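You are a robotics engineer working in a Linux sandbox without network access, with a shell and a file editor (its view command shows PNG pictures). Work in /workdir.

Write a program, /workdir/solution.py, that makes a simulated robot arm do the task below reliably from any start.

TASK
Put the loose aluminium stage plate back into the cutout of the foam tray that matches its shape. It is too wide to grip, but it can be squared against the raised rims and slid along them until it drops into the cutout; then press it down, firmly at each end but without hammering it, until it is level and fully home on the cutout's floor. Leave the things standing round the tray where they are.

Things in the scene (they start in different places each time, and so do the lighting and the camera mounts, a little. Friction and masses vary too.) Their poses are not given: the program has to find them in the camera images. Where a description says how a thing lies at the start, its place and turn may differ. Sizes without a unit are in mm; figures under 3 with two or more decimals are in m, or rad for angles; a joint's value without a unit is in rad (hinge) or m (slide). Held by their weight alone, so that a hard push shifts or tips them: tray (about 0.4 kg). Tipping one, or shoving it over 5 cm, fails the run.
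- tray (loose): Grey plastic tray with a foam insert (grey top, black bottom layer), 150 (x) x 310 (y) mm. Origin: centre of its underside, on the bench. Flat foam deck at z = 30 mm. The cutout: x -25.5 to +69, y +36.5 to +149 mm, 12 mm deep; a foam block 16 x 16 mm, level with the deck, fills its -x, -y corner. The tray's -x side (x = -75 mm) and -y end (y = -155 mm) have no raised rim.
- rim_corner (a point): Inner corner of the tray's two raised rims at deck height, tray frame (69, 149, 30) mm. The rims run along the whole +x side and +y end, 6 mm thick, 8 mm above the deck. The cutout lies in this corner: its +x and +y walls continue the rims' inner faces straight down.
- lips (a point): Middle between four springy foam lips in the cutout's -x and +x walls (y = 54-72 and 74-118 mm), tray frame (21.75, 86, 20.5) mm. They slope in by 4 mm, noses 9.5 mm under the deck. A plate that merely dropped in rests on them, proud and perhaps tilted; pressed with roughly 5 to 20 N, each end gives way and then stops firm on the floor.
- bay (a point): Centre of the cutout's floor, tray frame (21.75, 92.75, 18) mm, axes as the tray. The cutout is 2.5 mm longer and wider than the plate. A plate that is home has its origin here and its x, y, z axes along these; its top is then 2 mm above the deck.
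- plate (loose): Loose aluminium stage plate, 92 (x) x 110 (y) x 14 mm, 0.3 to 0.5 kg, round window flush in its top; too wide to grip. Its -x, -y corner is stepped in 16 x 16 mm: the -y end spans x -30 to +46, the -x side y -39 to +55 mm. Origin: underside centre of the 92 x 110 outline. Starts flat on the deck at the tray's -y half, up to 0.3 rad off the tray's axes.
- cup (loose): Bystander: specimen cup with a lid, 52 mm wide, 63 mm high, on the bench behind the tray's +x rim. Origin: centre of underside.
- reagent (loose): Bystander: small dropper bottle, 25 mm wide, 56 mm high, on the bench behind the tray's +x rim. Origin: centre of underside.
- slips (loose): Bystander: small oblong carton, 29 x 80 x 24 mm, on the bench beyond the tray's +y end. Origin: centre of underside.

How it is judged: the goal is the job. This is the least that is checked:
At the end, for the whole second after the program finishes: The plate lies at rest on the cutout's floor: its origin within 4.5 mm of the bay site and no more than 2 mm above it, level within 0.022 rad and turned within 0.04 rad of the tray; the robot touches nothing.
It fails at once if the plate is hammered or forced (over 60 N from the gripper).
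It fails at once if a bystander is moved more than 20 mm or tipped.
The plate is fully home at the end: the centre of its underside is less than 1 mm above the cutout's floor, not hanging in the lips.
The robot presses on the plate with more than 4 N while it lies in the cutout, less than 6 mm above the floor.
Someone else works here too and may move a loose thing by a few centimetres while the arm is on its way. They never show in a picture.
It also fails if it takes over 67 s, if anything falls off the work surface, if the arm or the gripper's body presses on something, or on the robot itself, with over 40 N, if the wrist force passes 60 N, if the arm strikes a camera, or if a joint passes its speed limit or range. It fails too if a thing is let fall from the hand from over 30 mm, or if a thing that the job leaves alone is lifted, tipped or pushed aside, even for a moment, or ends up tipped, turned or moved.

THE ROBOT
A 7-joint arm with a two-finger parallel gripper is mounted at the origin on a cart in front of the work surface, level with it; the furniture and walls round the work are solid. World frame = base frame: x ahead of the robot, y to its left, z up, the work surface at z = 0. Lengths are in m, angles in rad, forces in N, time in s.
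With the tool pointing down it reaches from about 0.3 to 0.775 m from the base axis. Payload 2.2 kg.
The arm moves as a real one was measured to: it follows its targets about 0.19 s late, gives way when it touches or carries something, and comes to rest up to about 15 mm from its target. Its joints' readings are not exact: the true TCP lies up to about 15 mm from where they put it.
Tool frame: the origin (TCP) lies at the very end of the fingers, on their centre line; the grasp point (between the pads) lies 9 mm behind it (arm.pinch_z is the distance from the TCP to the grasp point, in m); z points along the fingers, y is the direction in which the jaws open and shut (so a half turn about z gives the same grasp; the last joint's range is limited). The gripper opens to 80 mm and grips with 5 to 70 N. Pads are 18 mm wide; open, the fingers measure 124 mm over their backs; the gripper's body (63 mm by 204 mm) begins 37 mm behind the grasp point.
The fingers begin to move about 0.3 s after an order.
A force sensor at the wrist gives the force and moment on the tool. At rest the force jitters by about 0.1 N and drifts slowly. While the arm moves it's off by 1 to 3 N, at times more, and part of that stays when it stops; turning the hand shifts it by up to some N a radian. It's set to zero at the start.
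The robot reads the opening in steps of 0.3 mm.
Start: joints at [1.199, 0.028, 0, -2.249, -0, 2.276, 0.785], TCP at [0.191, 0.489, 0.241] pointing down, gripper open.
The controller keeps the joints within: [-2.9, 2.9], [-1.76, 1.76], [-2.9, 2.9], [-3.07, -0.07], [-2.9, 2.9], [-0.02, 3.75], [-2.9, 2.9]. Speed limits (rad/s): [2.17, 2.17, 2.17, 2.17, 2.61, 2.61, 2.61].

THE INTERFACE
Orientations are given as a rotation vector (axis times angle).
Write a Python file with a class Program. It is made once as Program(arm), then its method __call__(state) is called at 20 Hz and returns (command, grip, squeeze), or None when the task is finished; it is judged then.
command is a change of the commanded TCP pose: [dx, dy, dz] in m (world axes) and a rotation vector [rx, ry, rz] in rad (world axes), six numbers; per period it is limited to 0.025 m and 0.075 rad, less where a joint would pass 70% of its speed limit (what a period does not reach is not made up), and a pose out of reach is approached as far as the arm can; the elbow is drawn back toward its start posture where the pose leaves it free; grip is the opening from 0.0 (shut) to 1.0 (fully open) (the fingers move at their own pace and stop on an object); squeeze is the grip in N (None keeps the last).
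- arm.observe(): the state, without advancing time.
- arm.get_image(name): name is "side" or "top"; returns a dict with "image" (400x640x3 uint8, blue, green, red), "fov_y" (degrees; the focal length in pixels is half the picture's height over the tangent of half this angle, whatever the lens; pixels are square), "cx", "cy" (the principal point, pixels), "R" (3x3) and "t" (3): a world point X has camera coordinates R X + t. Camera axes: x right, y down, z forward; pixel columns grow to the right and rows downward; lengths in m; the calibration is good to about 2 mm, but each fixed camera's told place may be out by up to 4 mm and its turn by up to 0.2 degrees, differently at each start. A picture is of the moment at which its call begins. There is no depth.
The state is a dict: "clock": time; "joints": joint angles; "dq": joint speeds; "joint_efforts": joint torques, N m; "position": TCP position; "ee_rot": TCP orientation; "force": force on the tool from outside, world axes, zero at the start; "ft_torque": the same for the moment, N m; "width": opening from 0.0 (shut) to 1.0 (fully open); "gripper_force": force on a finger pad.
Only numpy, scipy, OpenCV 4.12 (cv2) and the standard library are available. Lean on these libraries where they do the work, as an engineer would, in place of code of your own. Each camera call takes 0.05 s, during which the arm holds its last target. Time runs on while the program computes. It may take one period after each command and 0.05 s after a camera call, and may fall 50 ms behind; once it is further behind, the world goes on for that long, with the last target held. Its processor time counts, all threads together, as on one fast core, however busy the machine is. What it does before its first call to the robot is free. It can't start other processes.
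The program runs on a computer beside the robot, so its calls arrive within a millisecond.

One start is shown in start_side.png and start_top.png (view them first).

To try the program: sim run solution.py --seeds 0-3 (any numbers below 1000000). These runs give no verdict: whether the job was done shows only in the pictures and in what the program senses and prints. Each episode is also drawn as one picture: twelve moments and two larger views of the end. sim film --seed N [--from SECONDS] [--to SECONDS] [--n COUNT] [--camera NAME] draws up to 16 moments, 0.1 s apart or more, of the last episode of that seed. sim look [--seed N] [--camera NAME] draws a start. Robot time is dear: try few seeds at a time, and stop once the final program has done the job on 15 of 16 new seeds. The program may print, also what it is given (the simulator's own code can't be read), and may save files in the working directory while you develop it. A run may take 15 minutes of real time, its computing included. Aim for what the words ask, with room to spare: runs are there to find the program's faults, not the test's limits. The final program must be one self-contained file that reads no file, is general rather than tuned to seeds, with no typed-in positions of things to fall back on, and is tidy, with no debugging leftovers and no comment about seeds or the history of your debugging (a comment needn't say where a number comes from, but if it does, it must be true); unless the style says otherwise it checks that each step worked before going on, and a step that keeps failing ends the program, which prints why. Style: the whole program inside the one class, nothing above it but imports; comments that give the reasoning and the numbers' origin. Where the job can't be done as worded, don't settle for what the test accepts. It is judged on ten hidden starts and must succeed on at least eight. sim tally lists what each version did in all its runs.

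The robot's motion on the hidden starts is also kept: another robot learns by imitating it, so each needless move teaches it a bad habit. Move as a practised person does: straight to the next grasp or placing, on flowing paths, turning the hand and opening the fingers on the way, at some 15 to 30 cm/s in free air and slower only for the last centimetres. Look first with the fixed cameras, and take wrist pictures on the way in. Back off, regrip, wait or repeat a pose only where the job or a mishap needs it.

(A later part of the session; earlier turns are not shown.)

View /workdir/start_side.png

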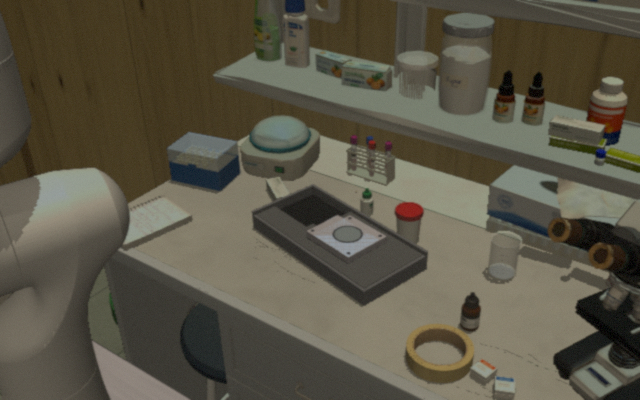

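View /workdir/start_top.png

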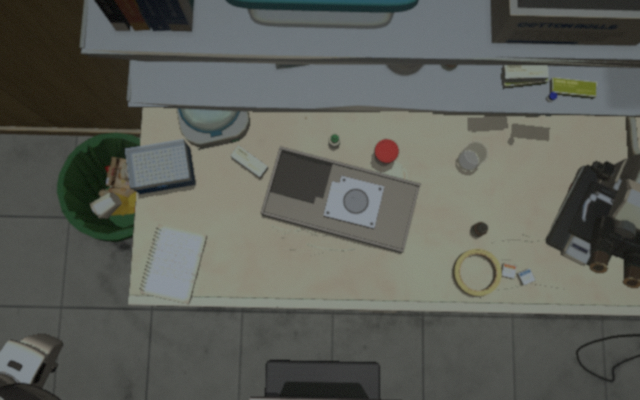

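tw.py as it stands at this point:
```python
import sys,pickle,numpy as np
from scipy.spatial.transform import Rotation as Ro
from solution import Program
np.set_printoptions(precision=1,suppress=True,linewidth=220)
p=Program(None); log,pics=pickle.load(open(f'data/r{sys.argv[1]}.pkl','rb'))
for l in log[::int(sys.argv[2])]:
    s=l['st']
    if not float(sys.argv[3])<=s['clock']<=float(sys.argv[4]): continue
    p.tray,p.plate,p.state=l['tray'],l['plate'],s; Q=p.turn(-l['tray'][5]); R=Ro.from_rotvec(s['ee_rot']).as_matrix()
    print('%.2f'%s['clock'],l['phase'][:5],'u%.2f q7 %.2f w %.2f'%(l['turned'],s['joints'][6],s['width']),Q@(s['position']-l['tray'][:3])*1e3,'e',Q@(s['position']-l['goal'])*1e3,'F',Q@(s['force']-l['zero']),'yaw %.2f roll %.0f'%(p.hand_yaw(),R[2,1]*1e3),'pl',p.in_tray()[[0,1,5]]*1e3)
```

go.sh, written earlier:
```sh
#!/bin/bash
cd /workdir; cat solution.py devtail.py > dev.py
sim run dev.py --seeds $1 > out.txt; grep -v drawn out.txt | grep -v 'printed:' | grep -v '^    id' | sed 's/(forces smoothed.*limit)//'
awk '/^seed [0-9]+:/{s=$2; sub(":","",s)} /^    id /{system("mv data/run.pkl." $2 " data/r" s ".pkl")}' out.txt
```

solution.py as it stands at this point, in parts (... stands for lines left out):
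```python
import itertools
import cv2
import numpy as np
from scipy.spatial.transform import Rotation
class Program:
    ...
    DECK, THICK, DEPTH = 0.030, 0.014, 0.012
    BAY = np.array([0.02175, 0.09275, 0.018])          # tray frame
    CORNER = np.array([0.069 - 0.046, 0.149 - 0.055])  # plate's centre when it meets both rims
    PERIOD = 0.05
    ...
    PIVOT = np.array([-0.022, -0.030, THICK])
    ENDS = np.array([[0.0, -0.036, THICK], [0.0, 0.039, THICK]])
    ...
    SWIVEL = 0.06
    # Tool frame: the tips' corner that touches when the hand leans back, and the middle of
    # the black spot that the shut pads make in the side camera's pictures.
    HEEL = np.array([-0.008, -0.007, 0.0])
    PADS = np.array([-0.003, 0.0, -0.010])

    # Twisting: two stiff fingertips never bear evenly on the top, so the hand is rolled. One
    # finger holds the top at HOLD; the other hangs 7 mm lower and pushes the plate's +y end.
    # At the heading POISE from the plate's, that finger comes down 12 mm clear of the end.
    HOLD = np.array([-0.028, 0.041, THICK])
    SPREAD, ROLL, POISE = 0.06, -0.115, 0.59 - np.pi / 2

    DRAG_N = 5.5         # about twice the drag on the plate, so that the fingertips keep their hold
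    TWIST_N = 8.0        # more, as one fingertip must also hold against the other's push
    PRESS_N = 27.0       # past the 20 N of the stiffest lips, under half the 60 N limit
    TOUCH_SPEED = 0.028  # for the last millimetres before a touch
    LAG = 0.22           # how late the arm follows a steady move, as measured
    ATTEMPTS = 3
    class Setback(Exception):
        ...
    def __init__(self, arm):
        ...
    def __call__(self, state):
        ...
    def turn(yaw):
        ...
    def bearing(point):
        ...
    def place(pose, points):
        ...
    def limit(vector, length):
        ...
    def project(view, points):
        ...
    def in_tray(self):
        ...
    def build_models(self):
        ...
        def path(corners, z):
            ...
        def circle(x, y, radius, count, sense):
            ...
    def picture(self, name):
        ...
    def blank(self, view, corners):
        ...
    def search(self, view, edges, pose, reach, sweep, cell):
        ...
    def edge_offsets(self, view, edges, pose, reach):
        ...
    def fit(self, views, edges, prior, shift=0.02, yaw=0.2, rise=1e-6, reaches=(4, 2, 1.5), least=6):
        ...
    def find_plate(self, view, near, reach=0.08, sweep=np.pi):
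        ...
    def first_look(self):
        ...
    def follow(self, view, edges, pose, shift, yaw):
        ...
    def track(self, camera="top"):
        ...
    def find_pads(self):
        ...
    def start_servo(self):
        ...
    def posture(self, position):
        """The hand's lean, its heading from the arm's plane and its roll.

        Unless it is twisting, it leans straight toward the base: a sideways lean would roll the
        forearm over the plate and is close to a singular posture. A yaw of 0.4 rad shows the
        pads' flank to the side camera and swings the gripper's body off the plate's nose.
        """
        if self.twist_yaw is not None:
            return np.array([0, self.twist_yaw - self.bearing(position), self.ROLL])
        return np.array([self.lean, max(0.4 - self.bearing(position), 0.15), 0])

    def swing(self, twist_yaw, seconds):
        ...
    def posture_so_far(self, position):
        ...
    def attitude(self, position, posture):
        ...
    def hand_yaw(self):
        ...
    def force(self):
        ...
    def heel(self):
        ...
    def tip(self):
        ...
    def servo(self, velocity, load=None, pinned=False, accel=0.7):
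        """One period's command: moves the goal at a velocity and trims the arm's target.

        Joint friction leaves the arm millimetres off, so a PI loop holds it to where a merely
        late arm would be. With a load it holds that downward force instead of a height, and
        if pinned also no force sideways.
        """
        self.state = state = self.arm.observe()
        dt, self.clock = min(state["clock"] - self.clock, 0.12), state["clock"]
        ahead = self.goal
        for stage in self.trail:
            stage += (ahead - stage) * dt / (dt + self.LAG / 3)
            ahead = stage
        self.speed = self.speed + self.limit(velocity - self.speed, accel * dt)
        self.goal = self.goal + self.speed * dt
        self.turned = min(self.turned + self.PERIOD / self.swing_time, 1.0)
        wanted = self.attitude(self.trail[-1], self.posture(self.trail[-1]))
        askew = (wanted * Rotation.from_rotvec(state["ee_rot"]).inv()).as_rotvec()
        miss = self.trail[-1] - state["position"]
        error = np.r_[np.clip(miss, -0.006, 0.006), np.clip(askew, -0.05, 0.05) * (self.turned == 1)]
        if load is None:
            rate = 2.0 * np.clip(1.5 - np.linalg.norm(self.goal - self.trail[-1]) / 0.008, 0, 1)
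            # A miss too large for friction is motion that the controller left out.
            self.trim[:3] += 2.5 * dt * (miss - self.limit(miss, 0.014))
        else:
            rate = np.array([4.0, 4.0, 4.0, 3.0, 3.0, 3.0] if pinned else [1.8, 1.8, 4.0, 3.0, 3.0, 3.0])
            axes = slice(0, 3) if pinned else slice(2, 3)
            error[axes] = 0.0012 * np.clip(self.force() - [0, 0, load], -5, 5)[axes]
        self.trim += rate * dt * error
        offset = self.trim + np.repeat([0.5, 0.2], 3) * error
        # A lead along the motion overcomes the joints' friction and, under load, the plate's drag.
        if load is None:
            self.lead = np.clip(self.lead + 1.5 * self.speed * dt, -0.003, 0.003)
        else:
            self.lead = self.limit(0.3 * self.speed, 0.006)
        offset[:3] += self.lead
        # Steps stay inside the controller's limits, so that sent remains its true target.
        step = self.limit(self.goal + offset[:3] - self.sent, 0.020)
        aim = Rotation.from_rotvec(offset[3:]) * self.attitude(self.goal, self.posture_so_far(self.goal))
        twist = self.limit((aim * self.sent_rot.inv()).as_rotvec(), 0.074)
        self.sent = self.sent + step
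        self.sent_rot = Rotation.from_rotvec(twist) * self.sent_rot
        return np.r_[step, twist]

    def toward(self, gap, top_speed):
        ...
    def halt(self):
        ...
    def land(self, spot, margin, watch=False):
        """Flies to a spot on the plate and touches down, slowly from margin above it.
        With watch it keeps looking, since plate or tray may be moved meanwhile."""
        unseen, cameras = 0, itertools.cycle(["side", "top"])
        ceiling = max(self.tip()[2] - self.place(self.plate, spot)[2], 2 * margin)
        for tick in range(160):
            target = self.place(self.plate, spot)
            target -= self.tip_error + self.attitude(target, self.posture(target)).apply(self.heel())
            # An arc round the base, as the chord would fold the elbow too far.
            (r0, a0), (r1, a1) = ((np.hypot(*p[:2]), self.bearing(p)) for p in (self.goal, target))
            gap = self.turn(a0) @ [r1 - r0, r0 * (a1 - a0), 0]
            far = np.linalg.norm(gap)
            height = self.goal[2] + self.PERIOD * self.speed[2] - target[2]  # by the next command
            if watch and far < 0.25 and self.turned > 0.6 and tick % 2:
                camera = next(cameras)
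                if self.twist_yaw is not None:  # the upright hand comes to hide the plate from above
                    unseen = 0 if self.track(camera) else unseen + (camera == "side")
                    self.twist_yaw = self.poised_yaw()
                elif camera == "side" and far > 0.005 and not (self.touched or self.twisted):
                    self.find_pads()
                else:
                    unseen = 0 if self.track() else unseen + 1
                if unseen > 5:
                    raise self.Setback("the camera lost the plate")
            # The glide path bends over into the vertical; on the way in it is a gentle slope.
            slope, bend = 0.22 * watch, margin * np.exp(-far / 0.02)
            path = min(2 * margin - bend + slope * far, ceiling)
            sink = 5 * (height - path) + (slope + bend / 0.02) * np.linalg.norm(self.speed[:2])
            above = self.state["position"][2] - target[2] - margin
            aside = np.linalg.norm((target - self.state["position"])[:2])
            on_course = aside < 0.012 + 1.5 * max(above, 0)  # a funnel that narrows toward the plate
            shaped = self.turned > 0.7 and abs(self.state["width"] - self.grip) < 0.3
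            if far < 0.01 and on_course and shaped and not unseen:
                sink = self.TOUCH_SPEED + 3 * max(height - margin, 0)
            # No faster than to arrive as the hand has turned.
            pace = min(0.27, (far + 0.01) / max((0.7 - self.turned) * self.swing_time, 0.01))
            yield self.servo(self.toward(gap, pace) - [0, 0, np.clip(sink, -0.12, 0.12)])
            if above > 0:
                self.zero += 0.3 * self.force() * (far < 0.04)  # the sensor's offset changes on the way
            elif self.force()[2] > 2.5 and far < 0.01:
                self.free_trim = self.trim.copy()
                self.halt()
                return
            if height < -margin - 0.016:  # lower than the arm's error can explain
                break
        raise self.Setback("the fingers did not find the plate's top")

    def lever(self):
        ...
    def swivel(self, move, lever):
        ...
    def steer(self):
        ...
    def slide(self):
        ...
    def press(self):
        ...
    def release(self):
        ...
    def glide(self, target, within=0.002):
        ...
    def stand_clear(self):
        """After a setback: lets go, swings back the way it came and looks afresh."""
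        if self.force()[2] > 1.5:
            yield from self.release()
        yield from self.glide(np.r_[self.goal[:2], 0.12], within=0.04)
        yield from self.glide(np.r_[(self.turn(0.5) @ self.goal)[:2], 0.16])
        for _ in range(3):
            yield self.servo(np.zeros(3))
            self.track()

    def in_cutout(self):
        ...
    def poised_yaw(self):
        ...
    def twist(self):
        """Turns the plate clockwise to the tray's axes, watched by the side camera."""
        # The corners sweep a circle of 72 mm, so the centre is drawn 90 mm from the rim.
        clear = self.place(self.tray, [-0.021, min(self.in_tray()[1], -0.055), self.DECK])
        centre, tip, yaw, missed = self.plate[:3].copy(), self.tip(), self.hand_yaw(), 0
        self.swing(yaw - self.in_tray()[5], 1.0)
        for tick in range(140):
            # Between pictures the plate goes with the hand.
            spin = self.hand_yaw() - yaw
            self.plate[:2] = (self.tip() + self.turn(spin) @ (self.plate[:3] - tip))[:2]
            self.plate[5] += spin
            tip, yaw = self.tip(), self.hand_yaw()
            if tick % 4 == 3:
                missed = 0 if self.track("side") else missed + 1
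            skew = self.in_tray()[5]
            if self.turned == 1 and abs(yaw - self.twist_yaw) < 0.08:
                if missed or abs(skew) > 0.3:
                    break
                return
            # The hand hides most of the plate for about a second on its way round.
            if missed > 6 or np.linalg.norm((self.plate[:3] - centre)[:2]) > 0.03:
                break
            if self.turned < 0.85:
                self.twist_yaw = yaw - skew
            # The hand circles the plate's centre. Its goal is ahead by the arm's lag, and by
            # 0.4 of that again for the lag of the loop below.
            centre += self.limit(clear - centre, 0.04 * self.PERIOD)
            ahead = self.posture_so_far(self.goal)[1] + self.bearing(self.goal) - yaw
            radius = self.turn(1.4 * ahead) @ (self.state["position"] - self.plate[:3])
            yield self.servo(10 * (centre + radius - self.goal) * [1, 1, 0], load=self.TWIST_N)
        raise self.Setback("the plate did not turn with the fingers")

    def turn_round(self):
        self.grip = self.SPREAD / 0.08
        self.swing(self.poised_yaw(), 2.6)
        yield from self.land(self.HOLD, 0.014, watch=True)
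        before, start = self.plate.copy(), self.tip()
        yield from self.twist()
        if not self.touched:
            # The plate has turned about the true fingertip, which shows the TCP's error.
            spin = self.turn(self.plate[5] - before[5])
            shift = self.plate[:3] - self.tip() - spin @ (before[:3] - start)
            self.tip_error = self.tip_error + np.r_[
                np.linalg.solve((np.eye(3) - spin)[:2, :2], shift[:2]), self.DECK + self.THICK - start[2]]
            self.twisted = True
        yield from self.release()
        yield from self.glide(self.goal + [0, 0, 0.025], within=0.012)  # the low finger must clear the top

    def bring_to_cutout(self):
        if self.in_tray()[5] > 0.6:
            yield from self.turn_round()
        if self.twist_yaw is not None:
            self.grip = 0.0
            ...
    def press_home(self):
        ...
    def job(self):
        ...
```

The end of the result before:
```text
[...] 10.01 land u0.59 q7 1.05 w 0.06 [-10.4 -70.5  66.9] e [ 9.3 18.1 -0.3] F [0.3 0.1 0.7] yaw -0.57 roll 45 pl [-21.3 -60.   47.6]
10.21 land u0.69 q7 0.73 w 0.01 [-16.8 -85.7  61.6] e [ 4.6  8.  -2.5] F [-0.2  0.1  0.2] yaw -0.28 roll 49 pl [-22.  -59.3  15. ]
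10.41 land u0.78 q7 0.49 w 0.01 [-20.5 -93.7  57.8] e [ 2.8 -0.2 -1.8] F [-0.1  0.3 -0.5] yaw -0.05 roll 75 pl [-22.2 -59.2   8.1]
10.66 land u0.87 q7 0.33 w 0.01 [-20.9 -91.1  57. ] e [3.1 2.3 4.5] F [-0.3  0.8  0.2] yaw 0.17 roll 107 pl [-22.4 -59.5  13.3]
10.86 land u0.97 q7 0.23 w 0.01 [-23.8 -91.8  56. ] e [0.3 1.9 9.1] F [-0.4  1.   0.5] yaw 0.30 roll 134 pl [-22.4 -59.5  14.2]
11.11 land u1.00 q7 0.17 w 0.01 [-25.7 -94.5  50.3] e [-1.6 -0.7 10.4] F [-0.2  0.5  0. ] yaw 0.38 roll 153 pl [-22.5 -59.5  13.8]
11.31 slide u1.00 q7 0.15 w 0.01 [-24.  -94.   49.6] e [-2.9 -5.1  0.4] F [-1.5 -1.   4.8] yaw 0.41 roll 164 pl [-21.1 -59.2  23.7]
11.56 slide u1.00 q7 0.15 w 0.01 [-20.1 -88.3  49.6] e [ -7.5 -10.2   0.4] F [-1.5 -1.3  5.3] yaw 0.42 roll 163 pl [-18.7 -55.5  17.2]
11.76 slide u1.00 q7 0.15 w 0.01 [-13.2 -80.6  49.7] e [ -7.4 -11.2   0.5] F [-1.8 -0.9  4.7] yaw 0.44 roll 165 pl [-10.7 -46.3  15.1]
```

```bash
cd /workdir && python3 - <<'E'
import pickle,numpy as np
np.set_printoptions(precision=1,suppress=True,linewidth=220)
log,_=pickle.load(open('data/r237.pkl','rb'))
for l in log[::3]:
    s=l['st']
    if s['clock']<13: print('%.2f'%s['clock'],l['phase'],'%.2f'%l['turned'],s['position']*1e3,'e',(s['position']-l['goal'])*1e3,'trim',l['trim']*1e3,'dq',s['dq'],'q7 %.2f'%s['joints'][6])
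E
```

```text
0.25 land 0.02 [191.5 489.2 242. ] e [-1.6  0.6  0.1] trim [0. 0. 0. 0. 0. 0.] dq [-0. -0.  0.  0. -0.  0.  0.] q7 0.79
0.40 land 0.08 [192.1 489.  242. ] e [-15.5   6.3   1.6] trim [ 0. -0. -0.  0.  0.  0.] dq [-0. -0. -0.  0.  0.  0.  0.] q7 0.79
0.55 land 0.13 [200.3 485.6 241.8] e [-35.7  15.6   5.7] trim [ 0. -0. -0.  0.  0.  0.] dq [-0.1  0.  -0.1 -0.   0.  -0.  -0.1] q7 0.78
0.70 land 0.19 [221.2 475.3 239.7] e [-50.3  24.8  12.3] trim [ 0. -0. -0.  0.  0.  0.] dq [-0.2  0.  -0.2 -0.  -0.   0.  -0.3] q7 0.75
0.85 land 0.25 [254.  458.4 233.9] e [-51.5  30.   15.3] trim [ 0. -0. -0.  0.  0.  0.] dq [-0.3  0.1 -0.2 -0.   0.   0.1 -0.4] q7 0.70
1.00 land 0.31 [289.3 437.8 224.6] e [-48.2  34.1  14.9] trim [ 0. -0. -0.  0.  0.  0.] dq [-0.3  0.1 -0.2 -0.  -0.   0.2 -0.6] q7 0.63
1.15 land 0.37 [322.  415.5 215. ] e [-45.6  38.9  14.2] trim [ 0. -0. -0.  0.  0.  0.] dq [-0.3  0.1 -0.2 -0.  -0.   0.2 -0.7] q7 0.53
1.30 land 0.42 [352.9 390.7 206.5] e [-42.5  43.5  14.6] trim [ 0. -0. -0.  0.  0.  0.] dq [-0.3  0.1 -0.2 -0.1 -0.   0.2 -0.9] q7 0.42
1.45 land 0.48 [382.2 362.8 198.1] e [-38.7  47.1  15. ] trim [ 0. -0. -0.  0.  0.  0.] dq [-0.4  0.1 -0.1 -0.1 -0.   0.2 -1. ] q7 0.28
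1.60 land 0.54 [409.3 332.5 189.1] e [-34.6  50.1  14.9] trim [ 0. -0. -0.  0.  0.  0.] dq [-0.4  0.1 -0.1 -0.1 -0.   0.3 -1.2] q7 0.11
1.75 land 0.60 [434.1 299.8 179.9] e [-30.1  52.4  14.7] trim [ 0. -0. -0.  0.  0.  0.] dq [-0.4  0.1 -0.1 -0.1 -0.   0.3 -1.3] q7 -0.07
1.90 land 0.65 [456.3 264.7 171.1] e [-25.4  53.9  14.8] trim [ 0. -0. -0.  0.  0.  0.] dq [-0.5  0.1 -0.  -0.1 -0.   0.3 -1.4] q7 -0.27
2.05 land 0.71 [475.3 228.3 162.3] e [-21.   55.3  14.9] trim [-0.  0.  0.  0.  0.  0.] dq [-0.5  0.1  0.  -0.1  0.2  0.3 -1.5] q7 -0.48
2.20 land 0.77 [491.1 190.5 153.4] e [-16.7  56.3  15. ] trim [-0.1  0.1  0.   0.   0.   0. ] dq [-0.5  0.1  0.  -0.1  0.3  0.2 -1.6] q7 -0.72
2.35 land 0.83 [504.  150.9 144.6] e [-12.3  56.2  15.1] trim [-0.3  0.5  0.   0.   0.   0. ] dq [-0.6  0.1  0.1 -0.   0.3  0.2 -1.6] q7 -0.97
2.55 land 0.88 [515.7  98.5 132.7] e [-7.4 57.4 15.2] trim [-0.8  1.8  0.1  0.   0.   0. ] dq [-0.6  0.1  0.1 -0.   0.3  0.1 -1.5] q7 -1.28
2.75 land 0.94 [520.9  51.  121.9] e [-3.1 63.9 16.2] trim [-1.   3.   0.3  0.   0.   0. ] dq [-0.6  0.1  0.1 -0.   0.3  0.1 -1.1] q7 -1.53
3.00 land 1.00 [520.  -10.8 107.8] e [ 3.  69.1 17.2] trim [-1.   3.   0.3  0.   0.   0. ] dq [-0.5  0.1  0.1  0.   0.2  0.1 -0.9] q7 -1.77
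3.20 land 1.00 [513.2 -62.6  96. ] e [ 7.2 64.  18. ] trim [-1.   3.   0.3  0.   0.   0. ] dq [-0.6  0.1  0.1  0.   0.2  0.1 -0.8] q7 -1.94
3.45 land 1.00 [ 498.4 -124.    80.4] e [ 3.6 33.9 20.5] trim [-0.6  3.6  0.3  0.   0.   0. ] dq [-0.5  0.2  0.1  0.   0.2  0.1 -0.6] q7 -2.10
3.65 land 1.00 [ 488.1 -154.5   66.3] e [-5.3  7.9 13.2] trim [0.7 5.2 0.4 0.  0.  0. ] dq [-0.3  0.2  0.1  0.   0.1  0.1 -0.3] q7 -2.18
3.90 land 1.00 [ 487.2 -157.9   54.1] e [-5.8  5.1  8. ] trim [ 0.9  5.3  0.5  0.  -0.2 -0. ] dq [-0.   0.1  0.1  0.   0.   0.1  0. ] q7 -2.20
4.10 twist 0.01 [ 489.5 -156.6   51.1] e [0.9 0.1 0. ] trim [  4.2  -7.  -12.9   0.2  -1.2  -0. ] dq [-0.1  0.   0.1  0.   0.   0.  -0. ] q7 -2.20
4.30 twist 0.06 [ 490.9 -159.3   51. ] e [ 4.4 -1.  -0.1] trim [  3.6  -6.4 -13.7   0.2  -1.2  -0. ] dq [-0.1 -0.   0.1 -0.   0.   0.  -0. ] q7 -2.21
4.45 twist 0.10 [ 490.8 -161.5   51.2] e [ 7.1 -2.7  0.1] trim [  2.8  -5.4 -14.4   0.2  -1.2  -0. ] dq [-0.  0.  0.  0.  0.  0.  0.] q7 -2.21
4.65 twist 0.15 [ 491.2 -163.5   51.2] e [10.9 -3.3  0.1] trim [  1.   -3.6 -11.3   0.2  -1.2  -0. ] dq [-0.  -0.   0.  -0.   0.   0.1  0.3] q7 -2.17
4.85 twist 0.19 [ 488.3 -165.1   51.4] e [11.6 -3.1  0.3] trim [-1.2 -1.7 -9.5  0.2 -1.2 -0. ] dq [-0.  -0.1 -0.  -0.2  0.1  0.2  0.5] q7 -2.08
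5.05 twist 0.24 [ 481.6 -166.8   51.4] e [15.1 -7.9  0.3] trim [-2.9  0.3 -8.7  0.2 -1.2 -0. ] dq [ 0.1 -0.1 -0.1 -0.2  0.1  0.2  0.7] q7 -1.97
5.20 twist 0.28 [ 475.6 -165.4   51.4] e [14.8 -8.   0.3] trim [-3.8  1.7 -7.8  0.2 -1.2 -0. ] dq [ 0.2 -0.1 -0.1 -0.2  0.1  0.2  0.7] q7 -1.87
5.40 twist 0.33 [ 465.2 -159.4   51.2] e [12.  -9.8  0.1] trim [-4.2  2.6 -7.7  0.2 -1.2 -0. ] dq [ 0.2 -0.1 -0.1 -0.2  0.1  0.1  0.7] q7 -1.70
5.60 twist 0.37 [ 457.1 -151.5   51. ] e [12.1 -6.9 -0.1] trim [-4.5  2.6 -6.9  0.2 -1.2 -0. ] dq [ 0.4 -0.1 -0.3 -0.2  0.   0.1  1. ] q7 -1.51
5.80 twist 0.42 [ 449.  -146.1   50.8] e [ 12.1 -10.2  -0.3] trim [-4.7  2.4 -7.1  0.2 -1.2 -0. ] dq [ 0.5 -0.  -0.4 -0.1  0.1  0.1  1.3] q7 -1.30
5.95 twist 0.46 [ 443.6 -141.1   50.4] e [ 10.3 -10.9  -0.8] trim [-4.9  2.3 -6.8  0.2 -1.2 -0. ] dq [ 0.5 -0.  -0.4 -0.1  0.   0.1  1.2] q7 -1.14
6.15 twist 0.51 [ 436.5 -131.8   49.9] e [  7.1 -11.1  -1.2] trim [-5.   1.9 -7.   0.2 -1.2 -0. ] dq [ 0.6 -0.  -0.4 -0.1  0.   0.   1.1] q7 -0.88
6.35 twist 0.55 [ 432.1 -121.4   50.6] e [  4.5 -11.7  -0.5] trim [-5.1  0.8 -9.   0.2 -1.2 -0. ] dq [ 0.6  0.  -0.4 -0.1 -0.   0.   1.3] q7 -0.61
6.55 twist 0.60 [ 429.8 -109.9   50.4] e [  1.1 -11.9  -0.7] trim [-5.3 -0.6 -9.9  0.2 -1.2 -0. ] dq [ 0.5  0.1 -0.4 -0.   0.  -0.1  1.4] q7 -0.36
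6.70 twist 0.64 [ 429.1 -104.    50.4] e [ -1.5 -12.2  -0.7] trim [ -5.5  -1.4 -10.4   0.2  -1.2  -0. ] dq [ 0.5  0.1 -0.4  0.   0.  -0.2  1.2] q7 -0.18
6.90 twist 0.69 [428.4 -94.6  50. ] e [ -6.3 -11.6  -1.1] trim [ -5.   -2.  -11.8   0.2  -1.2  -0. ] dq [ 0.4  0.1 -0.2  0.1  0.  -0.2  1. ] q7 0.08
7.10 release 0.73 [433.4 -84.8  49.7] e [ 2.8  4.6 -7.6] trim [ 1.1  4.6  0.5  0.2 -1.2 -0. ] dq [ 0.3  0.1 -0.2  0.2  0.  -0.3  1.1] q7 0.32
7.25 glide 0.78 [433.6 -84.3  52.4] e [  2.9   5.  -17.7] trim [ 1.1  4.7  0.5  0.2 -1.2 -0. ] dq [ 0.6 -0.  -0.7  0.  -0.2 -0.4  1.2] q7 0.47
7.40 glide 0.82 [431.3 -91.2  61.4] e [  0.8  -3.4 -34.1] trim [ 1.1  4.7  0.5  0.2 -1.2 -0. ] dq [ 0.5 -0.1 -0.6  0.1 -0.4 -0.4  1.3] q7 0.66
7.55 glide 0.87 [433.7 -93.5  78.9] e [  3.8 -19.9 -37.3] trim [ 1.1  4.7  0.5  0.2 -1.2 -0. ] dq [ 0.7 -0.3 -0.8  0.1 -0.8 -0.5  1.6] q7 0.88
7.70 glide 0.91 [438.  -83.4 104.1] e [  9.4 -37.6 -25. ] trim [ 1.1  4.7  0.5  0.2 -1.2 -0. ] dq [ 0.8 -0.6 -0.8 -0.  -1.  -0.4  1.7] q7 1.13
7.85 glide 0.96 [438.7 -60.1 123.1] e [ 11.7 -51.1 -12.6] trim [ 1.1  4.7  0.5  0.2 -1.2 -0. ] dq [ 0.5 -0.6 -0.2 -0.1 -0.9 -0.3  1.6] q7 1.38
8.00 glide 1.00 [433.4 -27.2 130.1] e [  8.1 -55.  -12.1] trim [ 1.1  4.7  0.5  0.2 -1.2 -0. ] dq [ 0.1 -0.5  0.3 -0.1 -0.5 -0.2  1.2] q7 1.59
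8.15 glide 1.00 [428.2   9.5 134.9] e [  4.5 -55.1 -13.9] trim [ 1.1  4.7  0.5  0.2 -1.2 -0. ] dq [ 0.  -0.3  0.5  0.  -0.2 -0.2  0.8] q7 1.75
8.30 glide 1.00 [424.1  49.7 141.3] e [  1.9 -45.3 -12.9] trim [ 1.1  4.6  0.6  0.2 -1.2 -0. ] dq [-0.  -0.2  0.6  0.1 -0.  -0.2  0.6] q7 1.85
8.45 glide 1.00 [421.8  86.  148.7] e [  0.5 -29.5  -9.1] trim [ 1.3  3.5  0.6  0.2 -1.2 -0. ] dq [-0.1 -0.   0.6  0.1  0.  -0.2  0.4] q7 1.93
8.60 glide 1.00 [421.3 111.4 154.7] e [  0.4 -12.3  -4.5] trim [ 1.3  2.2  0.6  0.2 -1.2 -0. ] dq [-0.1  0.   0.4  0.1  0.  -0.1  0.3] q7 1.98
8.75 glide 1.00 [420.9 123.9 157.8] e [ 0.1 -2.6 -1.9] trim [ 1.4  1.9  0.6  0.2 -1.2 -0. ] dq [-0.2 -0.   0.3  0.   0.  -0.   0.1] q7 2.01
9.00 stand_clear 1.00 [420.9 126.2 158.7] e [ 0.1 -0.3 -1. ] trim [ 1.4  0.4  0.7  2.   3.5 -6.7] dq [-0.2 -0.   0.2  0.   0.  -0.   0. ] q7 2.01
9.30 land 0.11 [421.1 124.6 159.1] e [-7.5 18.3  9. ] trim [ 1.4  0.4  0.7  2.   3.5 -6.7] dq [-0.1  0.   0.  -0.   0.1 -0.  -0. ] q7 2.01
9.45 land 0.21 [423.9 114.4 155.8] e [-14.6  37.5  18.5] trim [ 1.4  0.4  0.7  2.   3.5 -6.7] dq [-0.3  0.1  0.  -0.   0.1  0.2 -0.4] q7 1.99
9.60 land 0.32 [436.4  91.1 147.8] e [-11.   53.6  24.2] trim [ 1.4  0.4  0.7  2.   3.5 -6.7] dq [-0.5  0.3  0.  -0.   0.1  0.5 -0.8] q7 1.90
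9.75 land 0.43 [449.2  56.6 134.1] e [-3.3 59.3 21.7] trim [ 1.4  0.4  0.7  2.   3.5 -6.7] dq [-0.6  0.3  0.1 -0.2  0.1  0.8 -1.3] q7 1.75
9.90 land 0.53 [455.3  16.8 119.2] e [ 1.4 60.  17. ] trim [ 1.4  0.4  0.7  2.   3.5 -6.7] dq [-0.6  0.2  0.1 -0.3  0.2  0.9 -1.7] q7 1.53
10.10 land 0.64 [456.9 -30.7 106.6] e [ 6.6 64.2 17.4] trim [ 1.4  0.4  0.7  2.   3.5 -6.7] dq [-0.7  0.1  0.3 -0.2  0.4  0.7 -1.8] q7 1.18
10.30 land 0.75 [452.9 -64.2  98.1] e [ 9.3 66.7 22.5] trim [ 1.4  0.4  0.7  2.   3.5 -6.7] dq [-0.7  0.1  0.4 -0.1  0.3  0.4 -1.3] q7 0.88
10.55 land 0.85 [447.3 -97.   86.4] e [ 8.  48.4 25.6] trim [ 1.2 -1.5 -0.   2.   3.5 -6.7] dq [-0.9  0.2  0.7 -0.   0.1  0.5 -1.3] q7 0.58
10.75 land 0.96 [ 443.1 -113.7   73.2] e [ 4.3 32.7 16.3] trim [ 0.8 -5.5 -1.3  2.   3.5 -6.7] dq [-0.6  0.2  0.5 -0.  -0.   0.4 -0.8] q7 0.38
11.00 land 1.00 [ 441.1 -120.3   63.8] e [ 2.3 26.2  3.9] trim [ -0.2 -14.   -3.9 -12.   -7.4   7.5] dq [-0.1  0.   0.  -0.  -0.2  0.1 -0.2] q7 0.27
11.20 land 1.00 [ 443.7 -124.8   66.8] e [ 4.9 21.6  6.2] trim [ -2.6 -20.8  -7.4 -26.4 -17.5  27.5] dq [-0.   0.  -0.  -0.  -0.1  0.1 -0.1] q7 0.24
11.45 land 1.00 [ 439.2 -133.3   66.8] e [ 0.5 13.1 10.1] trim [ -4.2 -26.  -11.3 -35.6 -22.8  52.5] dq [-0.2  0.   0.1 -0.  -0.1  0.1 -0.1] q7 0.22
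11.65 land 1.00 [ 436.5 -138.6   60.9] e [-2.2  7.8  9.8] trim [ -3.8 -27.8 -12.7 -38.  -24.3  67.6] dq [-0.3  0.2  0.2  0.  -0.1  0.2 -0. ] q7 0.20
11.90 land 1.00 [ 434.5 -140.    49.9] e [-4.2  6.4  5.9] trim [ -2.7 -29.3 -12.3 -39.  -25.5  80.4] dq [-0.1  0.   0.1  0.  -0.1  0.1 -0. ] q7 0.20
12.10 slide 1.00 [ 437.3 -141.2   50.1] e [-0.3 -0.5  0. ] trim [ -3.1 -41.1 -26.6 -39.3 -25.7  94.8] dq [-0.1  0.   0.1  0.  -0.1  0.1 -0. ] q7 0.19
12.35 slide 1.00 [ 440.  -140.7   50.2] e [ -3.2 -10.4   0.1] trim [ -3.7 -40.8 -24.8 -37.5 -20.6 132.3] dq [-0.   0.   0.1  0.  -0.1  0.  -0.1] q7 0.18
12.55 slide 1.00 [ 445.3 -132.6   50.1] e [ -3.1 -12.    0. ] trim [ -4.8 -40.8 -24.  -35.1 -14.6 162.3] dq [-0.   0.   0.1  0.  -0.1 -0.  -0. ] q7 0.18
12.80 slide 1.00 [ 451.2 -120.5   50.1] e [ -3.7 -12.    0. ] trim [ -6.8 -41.7 -24.4 -31.8  -5.4 192.3] dq [-0.1  0.   0.2  0.  -0.1 -0.  -0. ] q7 0.17
```

```bash
cd /workdir && python3 tw.py 220 6 3.5 7.2 | cut -c1-70; python3 - <<'E'
s=open('solution.py').read()
def rep(a,b):
    global s
    assert s.count(a)==1,a
    s=s.replace(a,b)
def between(a,b,new):
    global s
    i=s.index(a); j=s.index(b,i); s=s[:i]+new+s[j:]
between("    # At the heading POISE","    DRAG_N",'''    # At the yaw POISE from the plate's it comes down 20 mm clear of that end, as the TCP's
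    # error is not yet known; the hand then turns by about PLAY before the finger bears.
    HOLD = np.array([-0.032, 0.045, THICK])
    SPREAD, ROLL, POISE, PLAY = 0.06, -0.115, 0.67 - np.pi / 2, 0.25

''')
rep("""        twist = self.limit((aim * self.sent_rot.inv()).as_rotvec(), 0.074)
""","""        twist = self.limit((aim * self.sent_rot.inv()).as_rotvec(), 0.074)
        swept = self.bearing(self.sent + step) - self.bearing(self.sent)
        twist[2] = np.clip(twist[2], swept - 0.076, swept + 0.076)  # the last joint turns the difference
""")
between("        centre, tip, yaw, missed","            # The hand circles",'''        centre, tip, yaw = self.plate[:3].copy(), self.tip(), self.hand_yaw() - self.PLAY
        self.swing(yaw - self.in_tray()[5], 1.0)
        seen = False
        for tick in range(140):
            # The plate goes with the hand, which hides it for the first three quarters.
            spin = min(self.hand_yaw() - yaw, 0)
            self.plate[:2] = (self.tip() + self.turn(spin) @ (self.plate[:3] - tip))[:2]
            self.plate[5] += spin
            tip, yaw = self.tip(), yaw + spin
            if self.turned > 0.75 and tick % 3 == 0:
                seen = self.track("side")
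            if self.turned < 0.92:
                self.twist_yaw = yaw - self.in_tray()[5]
            elif self.turned == 1 and yaw - self.twist_yaw < 0.08:
                if seen and abs(self.in_tray()[5]) < 0.3:
                    return
                break
''')
rep("self.bearing(self.goal) - yaw\n","self.bearing(self.goal) - self.hand_yaw()\n")
rep("watched by the side camera","finishing by the side camera")
rep("""        if self.twist_yaw is not None:
            self.grip = 0.0
            self.swing(None, 1.2)
""","")
rep("""# the low finger must clear the top
""","""# the low finger must clear the top
        self.shut_and_lean()

    def shut_and_lean(self):
        self.grip = 0.0
        self.swing(None, 1.2)
""")
rep("""within=0.04)
""","""within=0.04)
        self.shut_and_lean()
""")
open('solution.py','w').write(s)
E
./go.sh 237,220,228 | cut -c1-300; python3 tw.py 237 4 3.5 9.5
```

```text
3.68 land u1.00 q7 -2.13 w 0.75 [ -7.7 -90.6  55.2] e [-5.9  4.3  8.4]
4.08 twist u0.06 q7 -2.13 w 0.75 [ -7.9 -93.   45.5] e [ 6.2  3.4 -4.4
4.43 twist u0.15 q7 -2.11 w 0.75 [ -12.8 -102.9   43.3] e [23.8  2.3 -
4.83 twist u0.25 q7 -1.93 w 0.75 [ -36.2 -107.2   43. ] e [18.2 -7.1 -
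5.18 twist u0.34 q7 -1.68 w 0.75 [-51.8 -98.6  43. ] e [10.9 -9.5 -6.9
5.58 twist u0.43 q7 -1.27 w 0.75 [-64.1 -82.   43.1] e [  9.3 -14.5  -
5.93 twist u0.53 q7 -0.85 w 0.75 [-70.8 -62.7  43.3] e [  3.6 -14.2  -
6.33 twist u0.62 q7 -0.34 w 0.75 [-70.4 -39.7  43. ] e [ -4.8 -14.7  -
6.68 twist u0.71 q7 0.10 w 0.75 [-62.7 -22.9  43.6] e [ -9.4 -10.9  -6
7.03 glide u0.80 q7 0.49 w 0.75 [-52.7 -13.6  44.8] e [  6.2   5.4 -10
seed 237: ran (23.81 s, 0.11 s of it while the program computed)
  peaks : {'wrist_N': 27.86, 'joint_speed': 0.64}
    search at 3.21 plate
    search at 3.51 plate
    search at 3.81 plate
    search at 4.11 plate
    search at 7.06 plate
    search at 7.26 plate
    search at 7.46 plate
    search at 9.51 plate
    The plate is home.
    VERDICT [ 0.2 -0.1 -0.2 -1.4 -1.2 -2.5] 0.97 t 20.5 sidetray [-0.6 -0.  -0.9]
    tray0 [485.9 -35.3 142.1] plate shift [ 0.1 -0.  -1.3] moved [ 1.6  1.4 -4. ] end [22.  92.7 -2.5] tiperr [-7.6  8.2 -3.2] 0.0 maxtrim [2.5 5.1 2.6] depth [13.6 13.7] final [0.] q4 -2.62
seed 220: ran (23.37 s, 0.17 s of it while the program computed)
  peaks : {'wrist_N': 28.79, 'joint_speed': 0.64}
    search at 3.17 plate
    search at 3.47 plate
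    search at 3.77 plate
    search at 4.07 plate
    search at 6.92 plate
    search at 9.22 plate
    The plate is home.
    VERDICT [ 0.1 -0.5 -0.4 -4.9  7.  -1. ] 0.96 t 20.1 sidetray [0.  0.6 0.8]
    tray0 [470.5 -41.2 207.5] plate shift [ 0.3 -0.2  0.7] moved [ 1.2  1.4 -3.1] end [21.9 92.3 -1. ] tiperr [-2.7  5.4 -3. ] 0.0 maxtrim [1.8 5.5 2.9] depth [13.5 13.7] final [0.] q4 -2.67
seed 228: ran (24.18 s, 0.13 s of it while the program computed)
  peaks : {'wrist_N': 27.93, 'joint_speed': 0.61}
    search at 3.33 plate
    search at 6.93 plate
    The plate is home.
    VERDICT [ 0.9  0.5 -1.2 -4.1  1.8 -2.7] 0.97 t 20.8 sidetray [-0.5 -0.3  0.1]
    tray0 [ 497.5  -32.6 -110.9] plate shift [ 0.3 -0.3  8.7] moved [-0.   0.1  0.1] end [22.6 93.2 -2.7] tiperr [-3.7  4.9 -2.8] 0.0 maxtrim [2.  4.9 2.5] depth [13.1 13.1] final [0.] q4 -2.65
3 run
3.61 land u1.00 q7 -2.25 w 0.75 [  -7.8 -121.2   68.4] e [-2.8 11.2 13.8] F [-0.2 -0.8  0. ] yaw 2.44 roll 103 pl [ -17.8  -70.2 3201. ]
3.91 land u1.00 q7 -2.28 w 0.75 [ -10.5 -127.4   54.2] e [-5.   5.7  8. ] F [-0.1  0.6  0.1] yaw 2.44 roll 104 pl [ -17.9  -70.2 3199.2]
4.21 land u1.00 q7 -2.28 w 0.75 [  -9.2 -128.4   47.2] e [-3.5  4.7  9.3] F [0.6 0.5 0. ] yaw 2.44 roll 106 pl [ -18.   -70.2 3198. ]
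4.46 twist u0.04 q7 -2.29 w 0.75 [  -8.5 -131.1   43.7] e [ 3.7 -0.1 -0.2] F [-1.9  1.2  6. ] yaw 2.44 roll 111 pl [ -17.3  -70.3 3197. ]
4.66 twist u0.10 q7 -2.29 w 0.75 [  -8.1 -131.7   43.4] e [ 8.4 -0.4 -0.6] F [-0.7  2.7  8.8] yaw 2.43 roll 118 pl [ -16.9  -71.1 3197. ]
4.86 twist u0.15 q7 -2.25 w 0.75 [  -9.6 -133.1   43.2] e [13.  -2.8 -0.8] F [1.  2.3 9.4] yaw 2.38 roll 123 pl [ -17.4  -73.8 3197. ]
5.06 twist u0.21 q7 -2.15 w 0.75 [ -15.4 -133.7   43.1] e [12.3 -6.4 -0.8] F [1.5 1.5 9.3] yaw 2.26 roll 128 pl [ -21.2  -77.2 3197. ]
5.26 twist u0.26 q7 -2.01 w 0.75 [ -21.3 -130.1   43. ] e [13.1 -6.6 -0.9] F [ 0.5 -0.1  8.7] yaw 2.10 roll 134 pl [ -21.   -75.3 3104.3]
5.46 twist u0.32 q7 -1.83 w 0.75 [ -29.4 -126.    43.1] e [16.8 -7.3 -0.9] F [1.9 0.2 9.1] yaw 1.90 roll 137 pl [ -18.4  -72.3 2907.3]
5.66 twist u0.38 q7 -1.62 w 0.75 [ -40.4 -121.3   43.1] e [ 17.4 -10.8  -0.8] F [2.1 0.2 8.4] yaw 1.67 roll 138 pl [ -17.4  -71.5 2676.7]
5.86 twist u0.43 q7 -1.37 w 0.75 [ -51.5 -112.7   43.2] e [ 15.6 -13.4  -0.8] F [1.3 0.2 9.1] yaw 1.42 roll 138 pl [ -16.8  -70.3 2424.1]
6.06 twist u0.49 q7 -1.09 w 0.75 [ -61.1 -101.    43.3] e [ 12.2 -15.5  -0.7] F [1.8 0.1 8.4] yaw 1.15 roll 134 pl [ -16.5  -69.2 2159. ]
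6.26 twist u0.54 q7 -0.78 w 0.75 [-67.7 -87.6  43.4] e [  7.7 -17.   -0.5] F [ 1.5 -0.1  7. ] yaw 0.88 roll 129 pl [ -16.2  -69.  1886.2]
6.46 twist u0.60 q7 -0.46 w 0.75 [-72.7 -72.   43.3] e [  0.8 -16.4  -0.7] F [ 1.4 -1.6  7.2] yaw 0.60 roll 131 pl [ -18.1  -68.1 1611.5]
6.66 twist u0.65 q7 -0.14 w 0.75 [-72.2 -58.4  43.4] e [ -4.5 -16.3  -0.6] F [ 1.5 -2.3  8. ] yaw 0.33 roll 126 pl [ -18.6  -69.3 1339.5]
6.86 twist u0.71 q7 0.17 w 0.75 [-69.2 -45.5  43.9] e [-10.1 -14.3  -0.1] F [ 0.9 -2.3  8.2] yaw 0.06 roll 110 pl [ -20.5  -70.4 1067.4]
7.11 twist u0.77 q7 0.52 w 0.75 [-58.2 -33.4  44.5] e [-11.7 -11.7   0.6] F [-0.8 -2.5  8.7] yaw -0.26 roll 93 pl [-19.9 -72.2 809.3]
7.36 twist u0.82 q7 0.78 w 0.75 [-47.5 -25.9  44.9] e [-8.6 -7.5  1. ] F [-0.  -2.5  7.9] yaw -0.50 roll 86 pl [-19.4 -72.9 510. ]
7.61 twist u0.88 q7 0.97 w 0.75 [-39.5 -21.8  45.2] e [-16.1   7.4   1.2] F [-1.  -1.5  6.8] yaw -0.68 roll 81 pl [-37.5 -60.6 215. ]
7.91 twist u0.93 q7 1.04 w 0.75 [-26.2 -30.8  45.4] e [-11.7   0.7   1.4] F [-1.5 -0.3  8.1] yaw -0.75 roll 82 pl [-30.3 -68.5 159.1]
8.16 twist u0.99 q7 1.14 w 0.75 [-17.7 -32.7  45.4] e [-5.3 -1.1  1.4] F [-0.8 -0.7  9. ] yaw -0.83 roll 83 pl [-23.5 -71.8  62.5]
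8.41 relea u1.00 q7 1.21 w 0.75 [-15.5 -32.8  45.2] e [ 0.8 -0.1 -4.4] F [ 0.4 -1.9  5.4] yaw -0.88 roll 93 pl [-23.4 -71.9  41.7]
8.61 glide u1.00 q7 1.27 w 0.75 [-14.8 -32.8  46.6] e [  1.6  -0.1 -20.2] F [ 0.5 -0.8 -1. ] yaw -0.88 roll 116 pl [-23.4 -71.9  41.7]
8.81 land u0.14 q7 1.32 w 0.75 [-11.3 -32.6  57.9] e [  6.   13.8 -16. ] F [ 0.3 -0.5 -0.1] yaw -0.87 roll 122 pl [-23.4 -71.9  41.7]
9.01 land u0.29 q7 1.31 w 0.72 [ -9.1 -45.1  72.3] e [10.7 21.8 -1.1] F [ 0.3 -0.5  0.5] yaw -0.85 roll 109 pl [-23.4 -71.9  41.7]
9.21 land u0.43 q7 1.16 w 0.49 [-12.3 -67.2  72. ] e [10.8 20.3 -0.4] F [ 0.5 -0.7  0.2] yaw -0.73 roll 81 pl [-23.4 -71.9  41.7]
9.41 land u0.58 q7 0.92 w 0.25 [-16.5 -86.2  66.4] e [10.6 20.6 -2. ] F [-0.1  0.1 -0.4] yaw -0.51 roll 62 pl [-23.4 -71.9  41.7]
```

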